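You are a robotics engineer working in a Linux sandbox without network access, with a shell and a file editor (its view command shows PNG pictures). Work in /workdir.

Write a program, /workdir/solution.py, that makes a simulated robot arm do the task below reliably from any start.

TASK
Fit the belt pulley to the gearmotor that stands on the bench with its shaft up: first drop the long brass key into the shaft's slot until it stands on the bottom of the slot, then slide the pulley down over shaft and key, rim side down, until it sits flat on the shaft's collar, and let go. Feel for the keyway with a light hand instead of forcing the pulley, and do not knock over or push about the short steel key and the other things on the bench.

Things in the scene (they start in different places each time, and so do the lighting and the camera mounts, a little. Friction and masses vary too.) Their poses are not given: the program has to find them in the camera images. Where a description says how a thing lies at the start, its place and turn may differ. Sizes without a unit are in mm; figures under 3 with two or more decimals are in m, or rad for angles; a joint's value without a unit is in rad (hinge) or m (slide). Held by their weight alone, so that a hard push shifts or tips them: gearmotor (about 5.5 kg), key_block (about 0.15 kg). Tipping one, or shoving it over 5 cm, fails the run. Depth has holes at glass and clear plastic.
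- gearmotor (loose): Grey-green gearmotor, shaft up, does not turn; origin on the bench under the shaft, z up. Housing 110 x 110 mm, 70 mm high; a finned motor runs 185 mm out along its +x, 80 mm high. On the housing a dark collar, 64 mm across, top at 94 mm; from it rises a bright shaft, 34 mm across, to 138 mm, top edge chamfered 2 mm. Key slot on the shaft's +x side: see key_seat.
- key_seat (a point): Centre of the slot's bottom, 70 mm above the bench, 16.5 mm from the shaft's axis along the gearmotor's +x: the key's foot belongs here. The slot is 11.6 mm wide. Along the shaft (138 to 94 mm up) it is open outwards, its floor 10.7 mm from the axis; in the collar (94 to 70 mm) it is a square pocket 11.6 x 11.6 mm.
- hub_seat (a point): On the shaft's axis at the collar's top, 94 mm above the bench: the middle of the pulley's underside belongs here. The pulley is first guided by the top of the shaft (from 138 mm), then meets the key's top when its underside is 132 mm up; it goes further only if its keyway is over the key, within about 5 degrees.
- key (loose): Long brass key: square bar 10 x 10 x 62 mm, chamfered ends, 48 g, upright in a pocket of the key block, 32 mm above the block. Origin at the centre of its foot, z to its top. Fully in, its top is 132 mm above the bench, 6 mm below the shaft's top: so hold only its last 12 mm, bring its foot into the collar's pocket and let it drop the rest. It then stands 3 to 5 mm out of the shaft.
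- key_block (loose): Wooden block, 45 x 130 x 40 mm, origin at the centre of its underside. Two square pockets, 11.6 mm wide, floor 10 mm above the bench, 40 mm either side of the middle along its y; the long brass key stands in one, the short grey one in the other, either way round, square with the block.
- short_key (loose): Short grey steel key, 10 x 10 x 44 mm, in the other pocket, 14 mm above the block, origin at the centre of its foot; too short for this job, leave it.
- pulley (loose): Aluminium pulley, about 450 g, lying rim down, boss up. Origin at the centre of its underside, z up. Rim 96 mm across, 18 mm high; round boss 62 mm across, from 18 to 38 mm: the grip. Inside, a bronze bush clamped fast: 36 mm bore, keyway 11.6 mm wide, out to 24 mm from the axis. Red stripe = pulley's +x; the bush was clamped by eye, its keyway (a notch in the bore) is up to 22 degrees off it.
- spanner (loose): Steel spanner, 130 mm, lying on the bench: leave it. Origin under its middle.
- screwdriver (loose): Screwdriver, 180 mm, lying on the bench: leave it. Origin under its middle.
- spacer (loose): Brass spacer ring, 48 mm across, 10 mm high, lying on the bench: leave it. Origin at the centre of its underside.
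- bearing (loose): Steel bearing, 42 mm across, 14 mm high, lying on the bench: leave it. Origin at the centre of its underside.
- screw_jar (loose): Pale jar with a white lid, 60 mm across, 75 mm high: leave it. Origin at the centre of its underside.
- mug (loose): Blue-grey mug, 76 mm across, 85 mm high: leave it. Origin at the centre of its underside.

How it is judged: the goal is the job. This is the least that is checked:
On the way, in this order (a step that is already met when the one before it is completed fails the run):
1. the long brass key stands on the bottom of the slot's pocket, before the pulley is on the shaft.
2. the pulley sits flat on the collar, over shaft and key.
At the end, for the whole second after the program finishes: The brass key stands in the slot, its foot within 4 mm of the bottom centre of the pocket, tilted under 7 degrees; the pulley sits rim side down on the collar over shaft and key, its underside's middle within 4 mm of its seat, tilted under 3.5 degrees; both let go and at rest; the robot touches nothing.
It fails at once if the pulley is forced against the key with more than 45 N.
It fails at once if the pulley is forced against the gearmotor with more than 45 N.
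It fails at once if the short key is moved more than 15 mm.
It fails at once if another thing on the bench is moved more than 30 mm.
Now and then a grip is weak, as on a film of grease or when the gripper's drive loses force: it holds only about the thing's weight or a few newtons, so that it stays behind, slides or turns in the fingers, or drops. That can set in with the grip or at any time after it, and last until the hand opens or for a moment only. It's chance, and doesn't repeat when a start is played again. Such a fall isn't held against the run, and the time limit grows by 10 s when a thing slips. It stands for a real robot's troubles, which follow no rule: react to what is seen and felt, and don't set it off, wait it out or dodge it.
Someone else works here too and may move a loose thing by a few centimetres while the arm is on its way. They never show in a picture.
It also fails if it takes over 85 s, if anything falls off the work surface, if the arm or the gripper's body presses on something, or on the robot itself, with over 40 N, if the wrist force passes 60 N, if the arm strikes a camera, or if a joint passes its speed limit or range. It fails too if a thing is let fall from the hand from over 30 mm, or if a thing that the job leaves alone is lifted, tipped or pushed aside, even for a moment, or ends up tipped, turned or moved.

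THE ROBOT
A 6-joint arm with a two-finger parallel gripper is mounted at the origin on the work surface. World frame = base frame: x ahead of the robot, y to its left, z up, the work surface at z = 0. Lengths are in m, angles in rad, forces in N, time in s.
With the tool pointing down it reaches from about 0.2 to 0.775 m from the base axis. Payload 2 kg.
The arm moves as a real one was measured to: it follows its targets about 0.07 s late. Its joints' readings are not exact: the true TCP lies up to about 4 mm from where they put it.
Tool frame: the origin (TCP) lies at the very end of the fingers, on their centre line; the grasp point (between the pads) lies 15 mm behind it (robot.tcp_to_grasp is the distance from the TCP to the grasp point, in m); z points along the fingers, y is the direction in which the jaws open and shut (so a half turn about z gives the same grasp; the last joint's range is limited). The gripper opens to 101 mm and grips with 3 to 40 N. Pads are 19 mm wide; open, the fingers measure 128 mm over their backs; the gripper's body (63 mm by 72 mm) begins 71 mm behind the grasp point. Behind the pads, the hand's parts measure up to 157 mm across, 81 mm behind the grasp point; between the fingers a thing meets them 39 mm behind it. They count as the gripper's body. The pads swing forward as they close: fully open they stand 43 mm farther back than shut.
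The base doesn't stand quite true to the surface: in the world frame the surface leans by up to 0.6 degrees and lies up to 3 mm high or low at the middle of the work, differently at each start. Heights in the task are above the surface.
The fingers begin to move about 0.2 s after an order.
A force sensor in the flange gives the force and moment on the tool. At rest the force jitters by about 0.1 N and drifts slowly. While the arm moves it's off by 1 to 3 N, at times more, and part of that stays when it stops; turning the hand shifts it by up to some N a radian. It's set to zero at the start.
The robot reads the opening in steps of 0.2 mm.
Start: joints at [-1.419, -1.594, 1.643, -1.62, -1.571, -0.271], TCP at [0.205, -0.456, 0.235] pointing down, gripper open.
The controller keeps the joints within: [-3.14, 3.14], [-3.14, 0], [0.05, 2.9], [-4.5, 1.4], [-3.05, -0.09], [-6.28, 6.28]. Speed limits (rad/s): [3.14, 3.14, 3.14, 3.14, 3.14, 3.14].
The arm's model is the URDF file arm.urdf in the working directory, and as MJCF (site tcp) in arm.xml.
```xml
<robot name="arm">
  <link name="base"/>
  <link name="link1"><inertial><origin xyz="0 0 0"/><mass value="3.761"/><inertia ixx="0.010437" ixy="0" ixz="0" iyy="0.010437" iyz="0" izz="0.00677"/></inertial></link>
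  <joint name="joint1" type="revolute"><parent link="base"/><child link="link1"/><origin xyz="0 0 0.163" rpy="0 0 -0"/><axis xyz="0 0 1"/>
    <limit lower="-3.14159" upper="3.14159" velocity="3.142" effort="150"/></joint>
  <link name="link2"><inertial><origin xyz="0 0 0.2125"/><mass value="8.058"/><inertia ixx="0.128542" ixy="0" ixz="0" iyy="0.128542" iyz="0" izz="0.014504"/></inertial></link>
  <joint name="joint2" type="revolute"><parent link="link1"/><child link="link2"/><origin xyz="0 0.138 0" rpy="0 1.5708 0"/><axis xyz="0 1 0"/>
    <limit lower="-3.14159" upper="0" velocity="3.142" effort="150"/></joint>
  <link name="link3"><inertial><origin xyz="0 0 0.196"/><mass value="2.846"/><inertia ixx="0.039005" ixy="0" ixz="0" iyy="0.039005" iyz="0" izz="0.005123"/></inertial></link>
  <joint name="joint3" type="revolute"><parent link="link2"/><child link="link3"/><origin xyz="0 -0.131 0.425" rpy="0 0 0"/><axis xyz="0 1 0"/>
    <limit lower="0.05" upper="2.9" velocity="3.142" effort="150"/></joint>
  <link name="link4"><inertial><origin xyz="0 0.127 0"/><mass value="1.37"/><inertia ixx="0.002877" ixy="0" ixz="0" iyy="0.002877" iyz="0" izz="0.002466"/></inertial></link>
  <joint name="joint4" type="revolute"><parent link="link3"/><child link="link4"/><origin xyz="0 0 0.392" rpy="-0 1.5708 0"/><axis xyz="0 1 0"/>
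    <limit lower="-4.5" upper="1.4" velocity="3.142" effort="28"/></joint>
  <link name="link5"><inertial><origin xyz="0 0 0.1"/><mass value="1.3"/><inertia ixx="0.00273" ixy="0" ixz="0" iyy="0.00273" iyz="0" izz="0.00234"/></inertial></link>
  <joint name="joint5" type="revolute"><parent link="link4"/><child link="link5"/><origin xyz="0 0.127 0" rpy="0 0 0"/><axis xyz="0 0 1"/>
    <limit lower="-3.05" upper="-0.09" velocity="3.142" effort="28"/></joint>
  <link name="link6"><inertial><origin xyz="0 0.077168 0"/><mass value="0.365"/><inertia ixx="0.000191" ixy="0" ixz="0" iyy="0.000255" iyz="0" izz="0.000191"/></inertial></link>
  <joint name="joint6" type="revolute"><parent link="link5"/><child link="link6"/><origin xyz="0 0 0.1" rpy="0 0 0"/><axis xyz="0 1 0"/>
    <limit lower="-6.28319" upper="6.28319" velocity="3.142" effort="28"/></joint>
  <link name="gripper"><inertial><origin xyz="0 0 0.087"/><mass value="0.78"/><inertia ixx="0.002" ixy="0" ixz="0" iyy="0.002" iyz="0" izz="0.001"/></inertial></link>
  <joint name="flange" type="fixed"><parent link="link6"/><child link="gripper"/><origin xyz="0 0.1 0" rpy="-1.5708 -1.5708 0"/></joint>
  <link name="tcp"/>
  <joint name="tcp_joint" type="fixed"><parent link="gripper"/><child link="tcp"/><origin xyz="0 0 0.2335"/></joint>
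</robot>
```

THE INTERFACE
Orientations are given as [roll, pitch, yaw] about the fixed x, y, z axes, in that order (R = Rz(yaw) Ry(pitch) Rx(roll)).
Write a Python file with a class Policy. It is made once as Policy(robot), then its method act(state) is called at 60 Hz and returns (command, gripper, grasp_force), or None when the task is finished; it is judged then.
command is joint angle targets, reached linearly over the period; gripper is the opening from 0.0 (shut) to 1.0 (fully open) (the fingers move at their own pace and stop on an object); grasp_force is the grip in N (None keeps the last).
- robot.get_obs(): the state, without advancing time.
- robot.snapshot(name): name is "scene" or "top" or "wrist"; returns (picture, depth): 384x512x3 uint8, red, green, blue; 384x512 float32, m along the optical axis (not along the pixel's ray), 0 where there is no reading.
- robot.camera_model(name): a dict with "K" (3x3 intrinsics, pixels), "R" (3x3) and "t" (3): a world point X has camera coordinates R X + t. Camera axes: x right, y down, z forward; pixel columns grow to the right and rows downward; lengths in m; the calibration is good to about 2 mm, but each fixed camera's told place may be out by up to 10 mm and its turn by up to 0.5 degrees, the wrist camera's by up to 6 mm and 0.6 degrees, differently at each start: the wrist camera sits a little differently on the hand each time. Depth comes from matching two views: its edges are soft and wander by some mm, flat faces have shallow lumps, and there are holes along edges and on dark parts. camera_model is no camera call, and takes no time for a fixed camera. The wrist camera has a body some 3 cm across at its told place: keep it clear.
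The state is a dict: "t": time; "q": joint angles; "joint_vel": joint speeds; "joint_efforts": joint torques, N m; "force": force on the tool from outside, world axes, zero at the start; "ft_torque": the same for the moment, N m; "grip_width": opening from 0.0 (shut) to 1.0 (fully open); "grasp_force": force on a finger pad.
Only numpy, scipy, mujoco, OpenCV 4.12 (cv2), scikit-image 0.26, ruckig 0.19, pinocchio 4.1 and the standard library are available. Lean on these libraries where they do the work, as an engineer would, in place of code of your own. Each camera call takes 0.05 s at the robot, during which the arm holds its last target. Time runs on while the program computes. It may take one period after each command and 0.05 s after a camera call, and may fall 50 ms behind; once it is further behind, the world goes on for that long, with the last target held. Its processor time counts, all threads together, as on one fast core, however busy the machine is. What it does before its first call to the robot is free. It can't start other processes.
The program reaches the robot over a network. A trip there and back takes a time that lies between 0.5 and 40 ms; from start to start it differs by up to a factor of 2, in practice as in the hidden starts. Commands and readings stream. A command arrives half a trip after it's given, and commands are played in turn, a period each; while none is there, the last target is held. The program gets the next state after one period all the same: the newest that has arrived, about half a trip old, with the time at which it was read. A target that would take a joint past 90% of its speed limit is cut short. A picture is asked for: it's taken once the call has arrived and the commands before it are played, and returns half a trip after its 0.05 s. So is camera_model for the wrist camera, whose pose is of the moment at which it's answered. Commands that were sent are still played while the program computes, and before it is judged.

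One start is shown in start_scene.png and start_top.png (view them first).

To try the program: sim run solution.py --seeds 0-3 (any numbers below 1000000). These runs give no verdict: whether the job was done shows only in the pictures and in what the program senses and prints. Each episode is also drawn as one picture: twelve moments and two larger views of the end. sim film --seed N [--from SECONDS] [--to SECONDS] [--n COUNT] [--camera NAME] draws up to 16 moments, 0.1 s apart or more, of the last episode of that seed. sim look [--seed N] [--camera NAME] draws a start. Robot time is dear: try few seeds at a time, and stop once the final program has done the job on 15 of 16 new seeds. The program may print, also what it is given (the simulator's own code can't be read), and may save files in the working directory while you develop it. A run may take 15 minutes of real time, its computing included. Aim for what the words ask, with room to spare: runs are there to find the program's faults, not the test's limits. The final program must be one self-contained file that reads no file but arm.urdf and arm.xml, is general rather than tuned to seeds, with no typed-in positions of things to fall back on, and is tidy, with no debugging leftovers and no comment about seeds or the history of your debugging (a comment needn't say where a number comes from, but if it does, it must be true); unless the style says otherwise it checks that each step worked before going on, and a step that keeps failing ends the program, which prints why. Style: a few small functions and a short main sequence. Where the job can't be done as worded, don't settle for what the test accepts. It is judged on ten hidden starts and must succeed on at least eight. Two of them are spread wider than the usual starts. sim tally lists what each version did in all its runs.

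```bash
cd /workdir; ls -la; cat arm.xml; sim --help; nproc
```

View /workdir/start_scene.png

View /workdir/start_top.png

```text
total 600
drwxr-xr-x  3 agent agent   4096 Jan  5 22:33 .
drwxr-xr-x 23 root  root    4096 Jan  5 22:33 ..
-rw-r--r--  1 agent agent   2854 Jan  1  1970 arm.urdf
-rw-r--r--  1 agent agent   1909 Jan  1  1970 arm.xml
drwxr-xr-x  2 agent agent   4096 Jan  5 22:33 pics
-rw-r--r--  1 agent agent 311252 Jan  1  1970 start_scene.png
-rw-r--r--  1 agent agent 280830 Jan  1  1970 start_top.png
<mujoco model="arm">
  <compiler angle="radian" eulerseq="XYZ"/>
  <worldbody>
    <body name="link1" pos="0 0 0.163" euler="0 0 -0">
      <joint name="joint1" axis="0 0 1" range="-3.14159 3.14159" armature="2.91"/>
      <inertial pos="0 0 0" mass="3.761" fullinertia="0.010437 0.010437 0.00677 0 0 0"/>
      <body name="link2" pos="0 0.138 0" euler="0 1.5708 0">
        <joint name="joint2" axis="0 1 0" range="-3.14159 0" armature="2.91"/>
        <inertial pos="0 0 0.2125" mass="8.058" fullinertia="0.128542 0.128542 0.014504 0 0 0"/>
        <body name="link3" pos="0 -0.131 0.425" euler="0 0 0">
          <joint name="joint3" axis="0 1 0" range="0.05 2.9" armature="2.58"/>
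          <inertial pos="0 0 0.196" mass="2.846" fullinertia="0.039005 0.039005 0.005123 0 0 0"/>
          <body name="link4" pos="0 0 0.392" euler="-0 1.5708 0">
            <joint name="joint4" axis="0 1 0" range="-4.5 1.4" armature="0.302"/>
            <inertial pos="0 0.127 0" mass="1.37" fullinertia="0.002877 0.002877 0.002466 0 0 0"/>
            <body name="link5" pos="0 0.127 0" euler="0 0 0">
              <joint name="joint5" axis="0 0 1" range="-3.05 -0.09" armature="0.297"/>
              <inertial pos="0 0 0.1" mass="1.3" fullinertia="0.00273 0.00273 0.00234 0 0 0"/>
              <body name="link6" pos="0 0 0.1" euler="0 0 0">
                <joint name="joint6" axis="0 1 0" range="-6.28319 6.28319" armature="0.292"/>
                <inertial pos="0 0.077168 0" mass="0.365" fullinertia="0.000191 0.000255 0.000191 0 0 0"/>
                <body name="gripper" pos="0 0.1 0" euler="-1.5708 -1.5708 0">
                  <inertial pos="0 0 0.087" mass="0.78" diaginertia="0.002 0.002 0.001"/>
                  <site name="tcp" pos="0 0 0.2335"/>
                </body>
              </body>
            </body>
          </body>
        </body>
      </body>
    </body>
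  </worldbody>
</mujoco>usage: sim [-h] {run,look,film,tally} ...

positional arguments:
  {run,look,film,tally}

options:
  -h, --help            show this help message and exit
4
```

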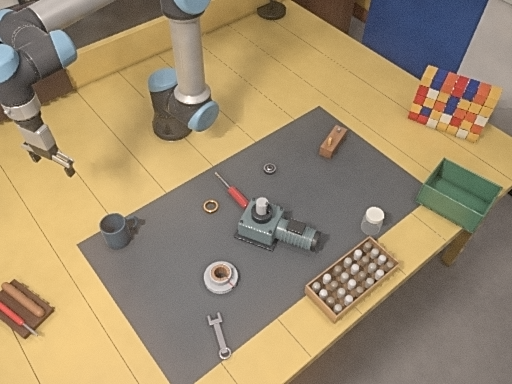

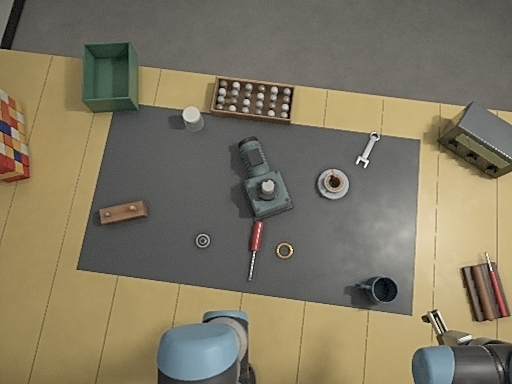

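```bash
cd /workdir; for c in run look film tally; do sim $c --help; done; ls pics; for s in 1 2 3 4 5 6; do sim look --seed $s --camera top; done; sim look --seed 1 --camera wrist; python -c "import matplotlib; print(1)"
```

```text
usage: sim run [-h] [--seeds SEEDS] [--film] program

positional arguments:
  program

options:
  -h, --help     show this help message and exit
  --seeds SEEDS
  --film
usage: sim look [-h] [--seed SEED] [--camera CAMERA]

options:
  -h, --help       show this help message and exit
  --seed SEED
  --camera CAMERA
usage: sim film [-h] [--seed SEED] [--from START] [--to STOP] [--n N]
                [--camera CAMERA]

options:
  -h, --help       show this help message and exit
  --seed SEED
  --from START
  --to STOP
  --n N
  --camera CAMERA
usage: sim tally [-h] [program]

positional arguments:
  program

options:
  -h, --help  show this help message and exit
picture: /workdir/pics/look_1.png
picture: /workdir/pics/look_2.png
picture: /workdir/pics/look_3.png
picture: /workdir/pics/look_4.png
picture: /workdir/pics/look_5.png
picture: /workdir/pics/look_6.png
picture: /workdir/pics/look_7.png
Traceback (most recent call last):
  File "<string>", line 1, in <module>
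    import matplotlib; print(1)
    ^^^^^^^^^^^^^^^^^
ModuleNotFoundError: No module named 'matplotlib'
```

```bash
cd /workdir; python -c "
import cv2,numpy as np
I=[cv2.imread(f'pics/look_{i}.png') for i in range(1,8)]
print([i.shape for i in I])
cv2.imwrite('m.png',np.vstack([np.hstack(I[:3]),np.hstack(I[3:6])]))"
```

View /workdir/m.png

View /workdir/pics/look_7.png

```text
[(384, 512, 3), (384, 512, 3), (384, 512, 3), (384, 512, 3), (384, 512, 3), (384, 512, 3), (384, 512, 3)]
```

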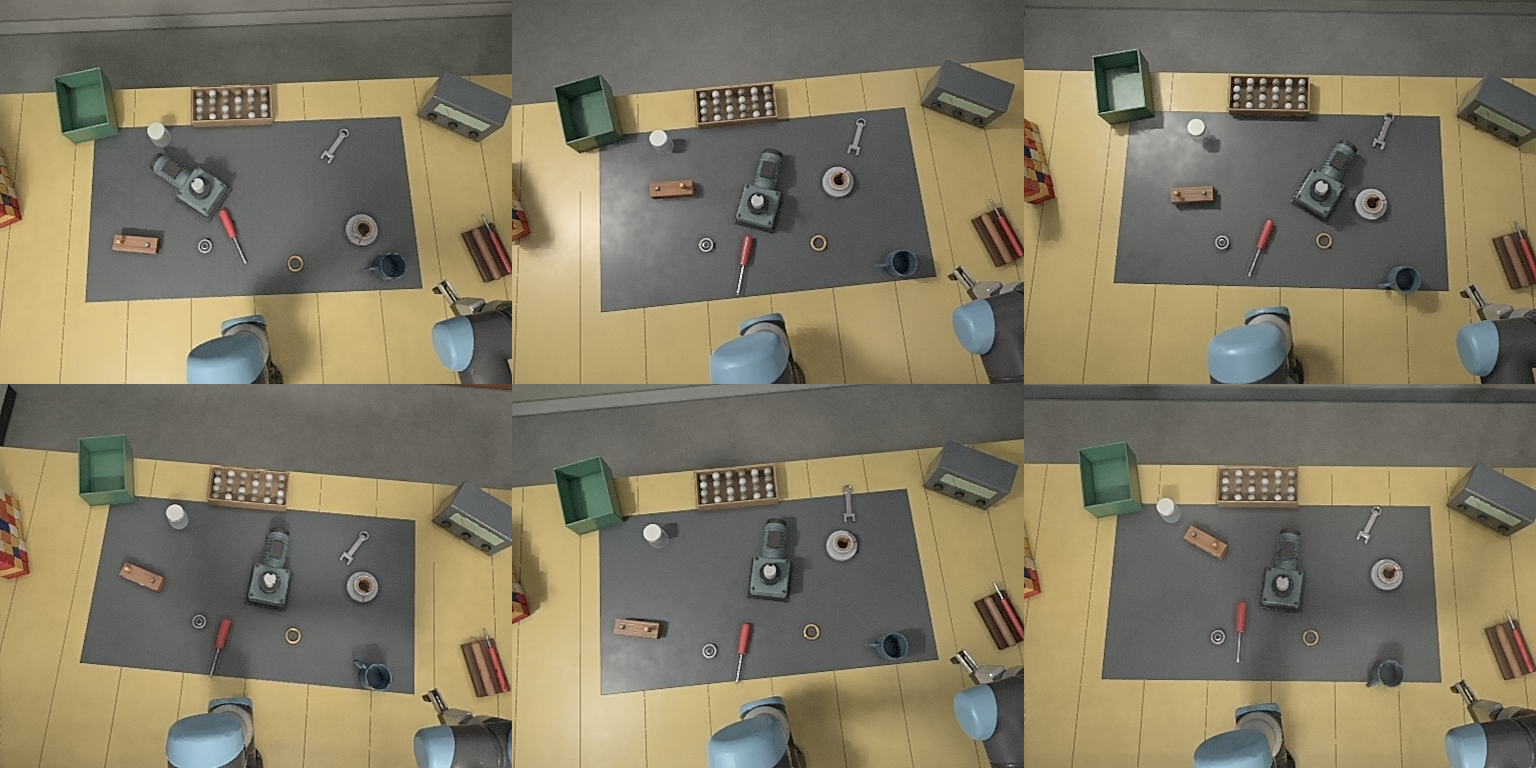

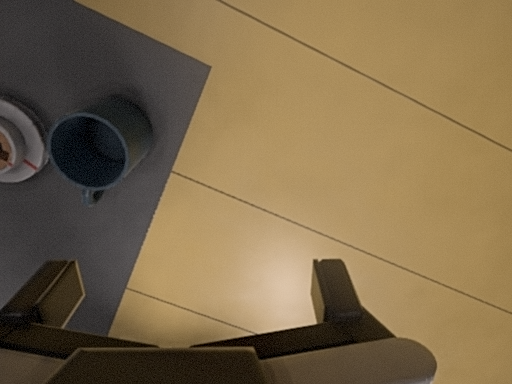

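```bash
cd /workdir; mkdir -p d; cat > p0.py <<'E'
import numpy as np,pickle,time
class Policy:
    def __init__(s,r):
        s.r=r; s.g=s.run()
    def act(s,st):
        s.st=st; return next(s.g,None)
    def run(s):
        r=s.r; D={}
        q=np.array(s.st['q'])
        for n in ['top','scene','wrist']:
            D[n]=(*r.snapshot(n),r.camera_model(n),s.st)
        for i in range(90):
            if i%5==0: print(round(s.st['t'],3),s.st['grip_width'],s.st['grasp_force'])
            yield q,0.0,10
        D['shut']=(*r.snapshot('wrist'),r.camera_model('wrist'),s.st)
        for k in D: print(k,D[k][2])
        print(s.st)
        pickle.dump(D,open('d/p0_%d.pkl'%(time.time()*1000),'wb'))
E
sim run p0.py --seeds 0-1; ls d
```

```text
seed 0: ran (3.18 s)
  peaks (forces smoothed over 0.04 s; joint_speed as a share of its limit): {'wrist_N': 0.15, 'joint_speed': 0.0}
  printed:
    0.0 0.999404761904762 0.0
    0.333 0.999404761904762 0.0
    0.417 0.999404761904762 0.0
    0.5 0.9928869047619048 0.0
    0.583 0.9385714285714285 0.0
    0.667 0.8603571428571429 0.0
    0.75 0.7604166666666667 0.0
    0.833 0.6387499999999999 0.0
    0.917 0.499702380952381 0.0
    1.0 0.362827380952381 0.0
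    1.083 0.2563690476190476 0.0
    1.167 0.15208333333333332 0.0
    1.25 0.04779761904761905 0.0
    1.333 0.0 0.0
    1.417 -0.0 0.0
    1.5 -0.0 0.0
    1.583 -0.0 0.0
    1.667 -0.0 0.0
    top {'K': array([[392.66811336,   0.        , 261.08279332],
           [  0.        , 392.66811336, 194.73678677],
           [  0.        ,   0.        ,   1.        ]]), 'R': array([[-0.02813631, -0.99957149, -0.00807372],
           [-0.97743121,  0.02920305, -0.20922575],
           [ 0.20937187,  0.00200466, -0.97783403]]), 't': array([-0.02513139,  0.5492459 ,  1.11353995])}
    scene {'K': array([[453.25147916,   0.        , 256.45287582],
           [  0.        , 453.25147916, 202.42039619],
           [  0.        ,   0.        ,   1.        ]]), 'R': array([[ 0.64777447,  0.76180215,  0.00676159],
           [ 0.61495211, -0.51762502, -0.59489347],
           [-0.44969116,  0.38951485, -0.80377611]]), 't': array([-0.32306111, -0.28387735,  1.68040848])}
    wrist {'K': array([[358.0939968 ,   0.        , 255.65527694],
           [  0.        , 358.0939968 , 196.3324633 ],
           [  0.        ,   0.        ,   1.        ]]), 'R': array([[-9.11786965e-01, -4.10663261e-01, -4.65368405e-04],
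           [-3.74587412e-01,  8.31223003e-01,  4.10795070e-01],
           [-1.68311618e-01,  3.74731911e-01, -9.11727588e-01]]), 't': array([-0.02116462,  0.37398386,  0.61526233])}
    shut {'K': array([[358.0939968 ,   0.        , 255.65527694],
           [  0.        , 358.0939968 , 196.3324633 ],
           [  0.        ,   0.        ,   1.        ]]), 'R': array([[-9.11773774e-01, -4.10692532e-01, -4.78306997e-04],
           [-3.74611163e-01,  8.31191467e-01,  4.10837221e-01],
           [-1.68330214e-01,  3.74769782e-01, -9.11708588e-01]]), 't': array([-0.02118378,  0.37395309,  0.61525301])}
    {'t': 1.75, 'q': array([-1.419324, -1.593852,  1.643472, -1.620312, -1.570776, -0.271332]), 'joint_vel': array([-0.00066152, -0.00036271, -0.00097588,  0.00157454, -0.0004672 ,
           -0.00045879]), 'joint_efforts': array([-1.03313723e-01, -2.14677131e+01, -2.25320617e+01, -2.39837348e+00,
            4.02572609e-04,  4.95856501e-03]), 'force': array([ 0.49656518, -0.15117598, -0.17277194]), 'ft_torque': array([-0.0034177 , -0.00259805,  0.00079433]), 'grasp_force': 0.0, 'grip_width': -0.0}
seed 1: ran (3.18 s)
  peaks (forces smoothed over 0.04 s; joint_speed as a share of its limit): {'wrist_N': 0.15, 'joint_speed': 0.0}
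  printed:
    0.0 0.999404761904762 0.0
    0.333 0.999404761904762 0.0
    0.417 0.999404761904762 0.0
    0.5 0.9928869047619048 0.0
    0.583 0.9385714285714285 0.0
    0.667 0.8603571428571429 0.0
    0.75 0.7604166666666667 0.0
    0.833 0.6387499999999999 0.0
    0.917 0.499702380952381 0.0
    1.0 0.362827380952381 0.0
    1.083 0.2563690476190476 0.0
    1.167 0.15208333333333332 0.0
    1.25 0.04779761904761905 0.0
    1.333 0.0 0.0
    1.417 -0.0 0.0
    1.5 -0.0 0.0
    1.583 -0.0 0.0
    1.667 -0.0 0.0
    top {'K': array([[392.66811336,   0.        , 261.08279332],
           [  0.        , 392.66811336, 194.73678677],
           [  0.        ,   0.        ,   1.        ]]), 'R': array([[-0.03976513, -0.99914462, -0.01134777],
           [-0.9769877 ,  0.04126005, -0.20926694],
           [ 0.20955614,  0.00276511, -0.97779271]]), 't': array([0.00148008, 0.54020272, 1.13281626])}
    scene {'K': array([[453.25147916,   0.        , 256.45287582],
           [  0.        , 453.25147916, 202.42039619],
           [  0.        ,   0.        ,   1.        ]]), 'R': array([[ 0.66214317,  0.74937341,  0.00243122],
           [ 0.59149655, -0.52064638, -0.61567782],
           [-0.46010679,  0.40910492, -0.78799423]]), 't': array([-0.34043913, -0.27794294,  1.65924953])}
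    wrist {'K': array([[358.0939968 ,   0.        , 255.65527694],
           [  0.        , 358.0939968 , 196.3324633 ],
           [  0.        ,   0.        ,   1.        ]]), 'R': array([[-9.11786937e-01, -4.10663323e-01, -4.65268198e-04],
           [-3.74587452e-01,  8.31223041e-01,  4.10794958e-01],
           [-1.68311681e-01,  3.74731760e-01, -9.11727638e-01]]), 't': array([-0.02115735,  0.37398282,  0.61526972])}
    shut {'K': array([[358.0939968 ,   0.        , 255.65527694],
           [  0.        , 358.0939968 , 196.3324633 ],
           [  0.        ,   0.        ,   1.        ]]), 'R': array([[-9.11793587e-01, -4.10648549e-01, -4.73631770e-04],
           [-3.74579581e-01,  8.31233184e-01,  4.10781611e-01],
           [-1.68293174e-01,  3.74725451e-01, -9.11733647e-01]]), 't': array([-0.02114587,  0.37399914,  0.61526523])}
    {'t': 1.75, 'q': array([-1.419324, -1.5939  ,  1.643364, -1.620348, -1.570764, -0.271296]), 'joint_vel': array([-1.23539515e-03,  2.91888310e-04,  1.22869202e-04,  5.08084509e-04,
            1.30034404e-03, -1.50222555e-05]), 'joint_efforts': array([ 1.74805532e-01, -2.16705172e+01, -2.25076919e+01, -2.40155220e+00,
            1.38191066e-02, -9.33967232e-04]), 'force': array([-0.07404622, -0.21496757,  0.23800285]), 'ft_torque': array([-0.00506661,  0.00233509, -0.01344094]), 'grasp_force': 0.0, 'grip_width': -0.0}
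seed 0 drawn, picture: /workdir/pics/film_2_0.png
seed 1 drawn, picture: /workdir/pics/film_2_1.png
2 run
p0_1799188564371.pkl
p0_1799188564567.pkl
```

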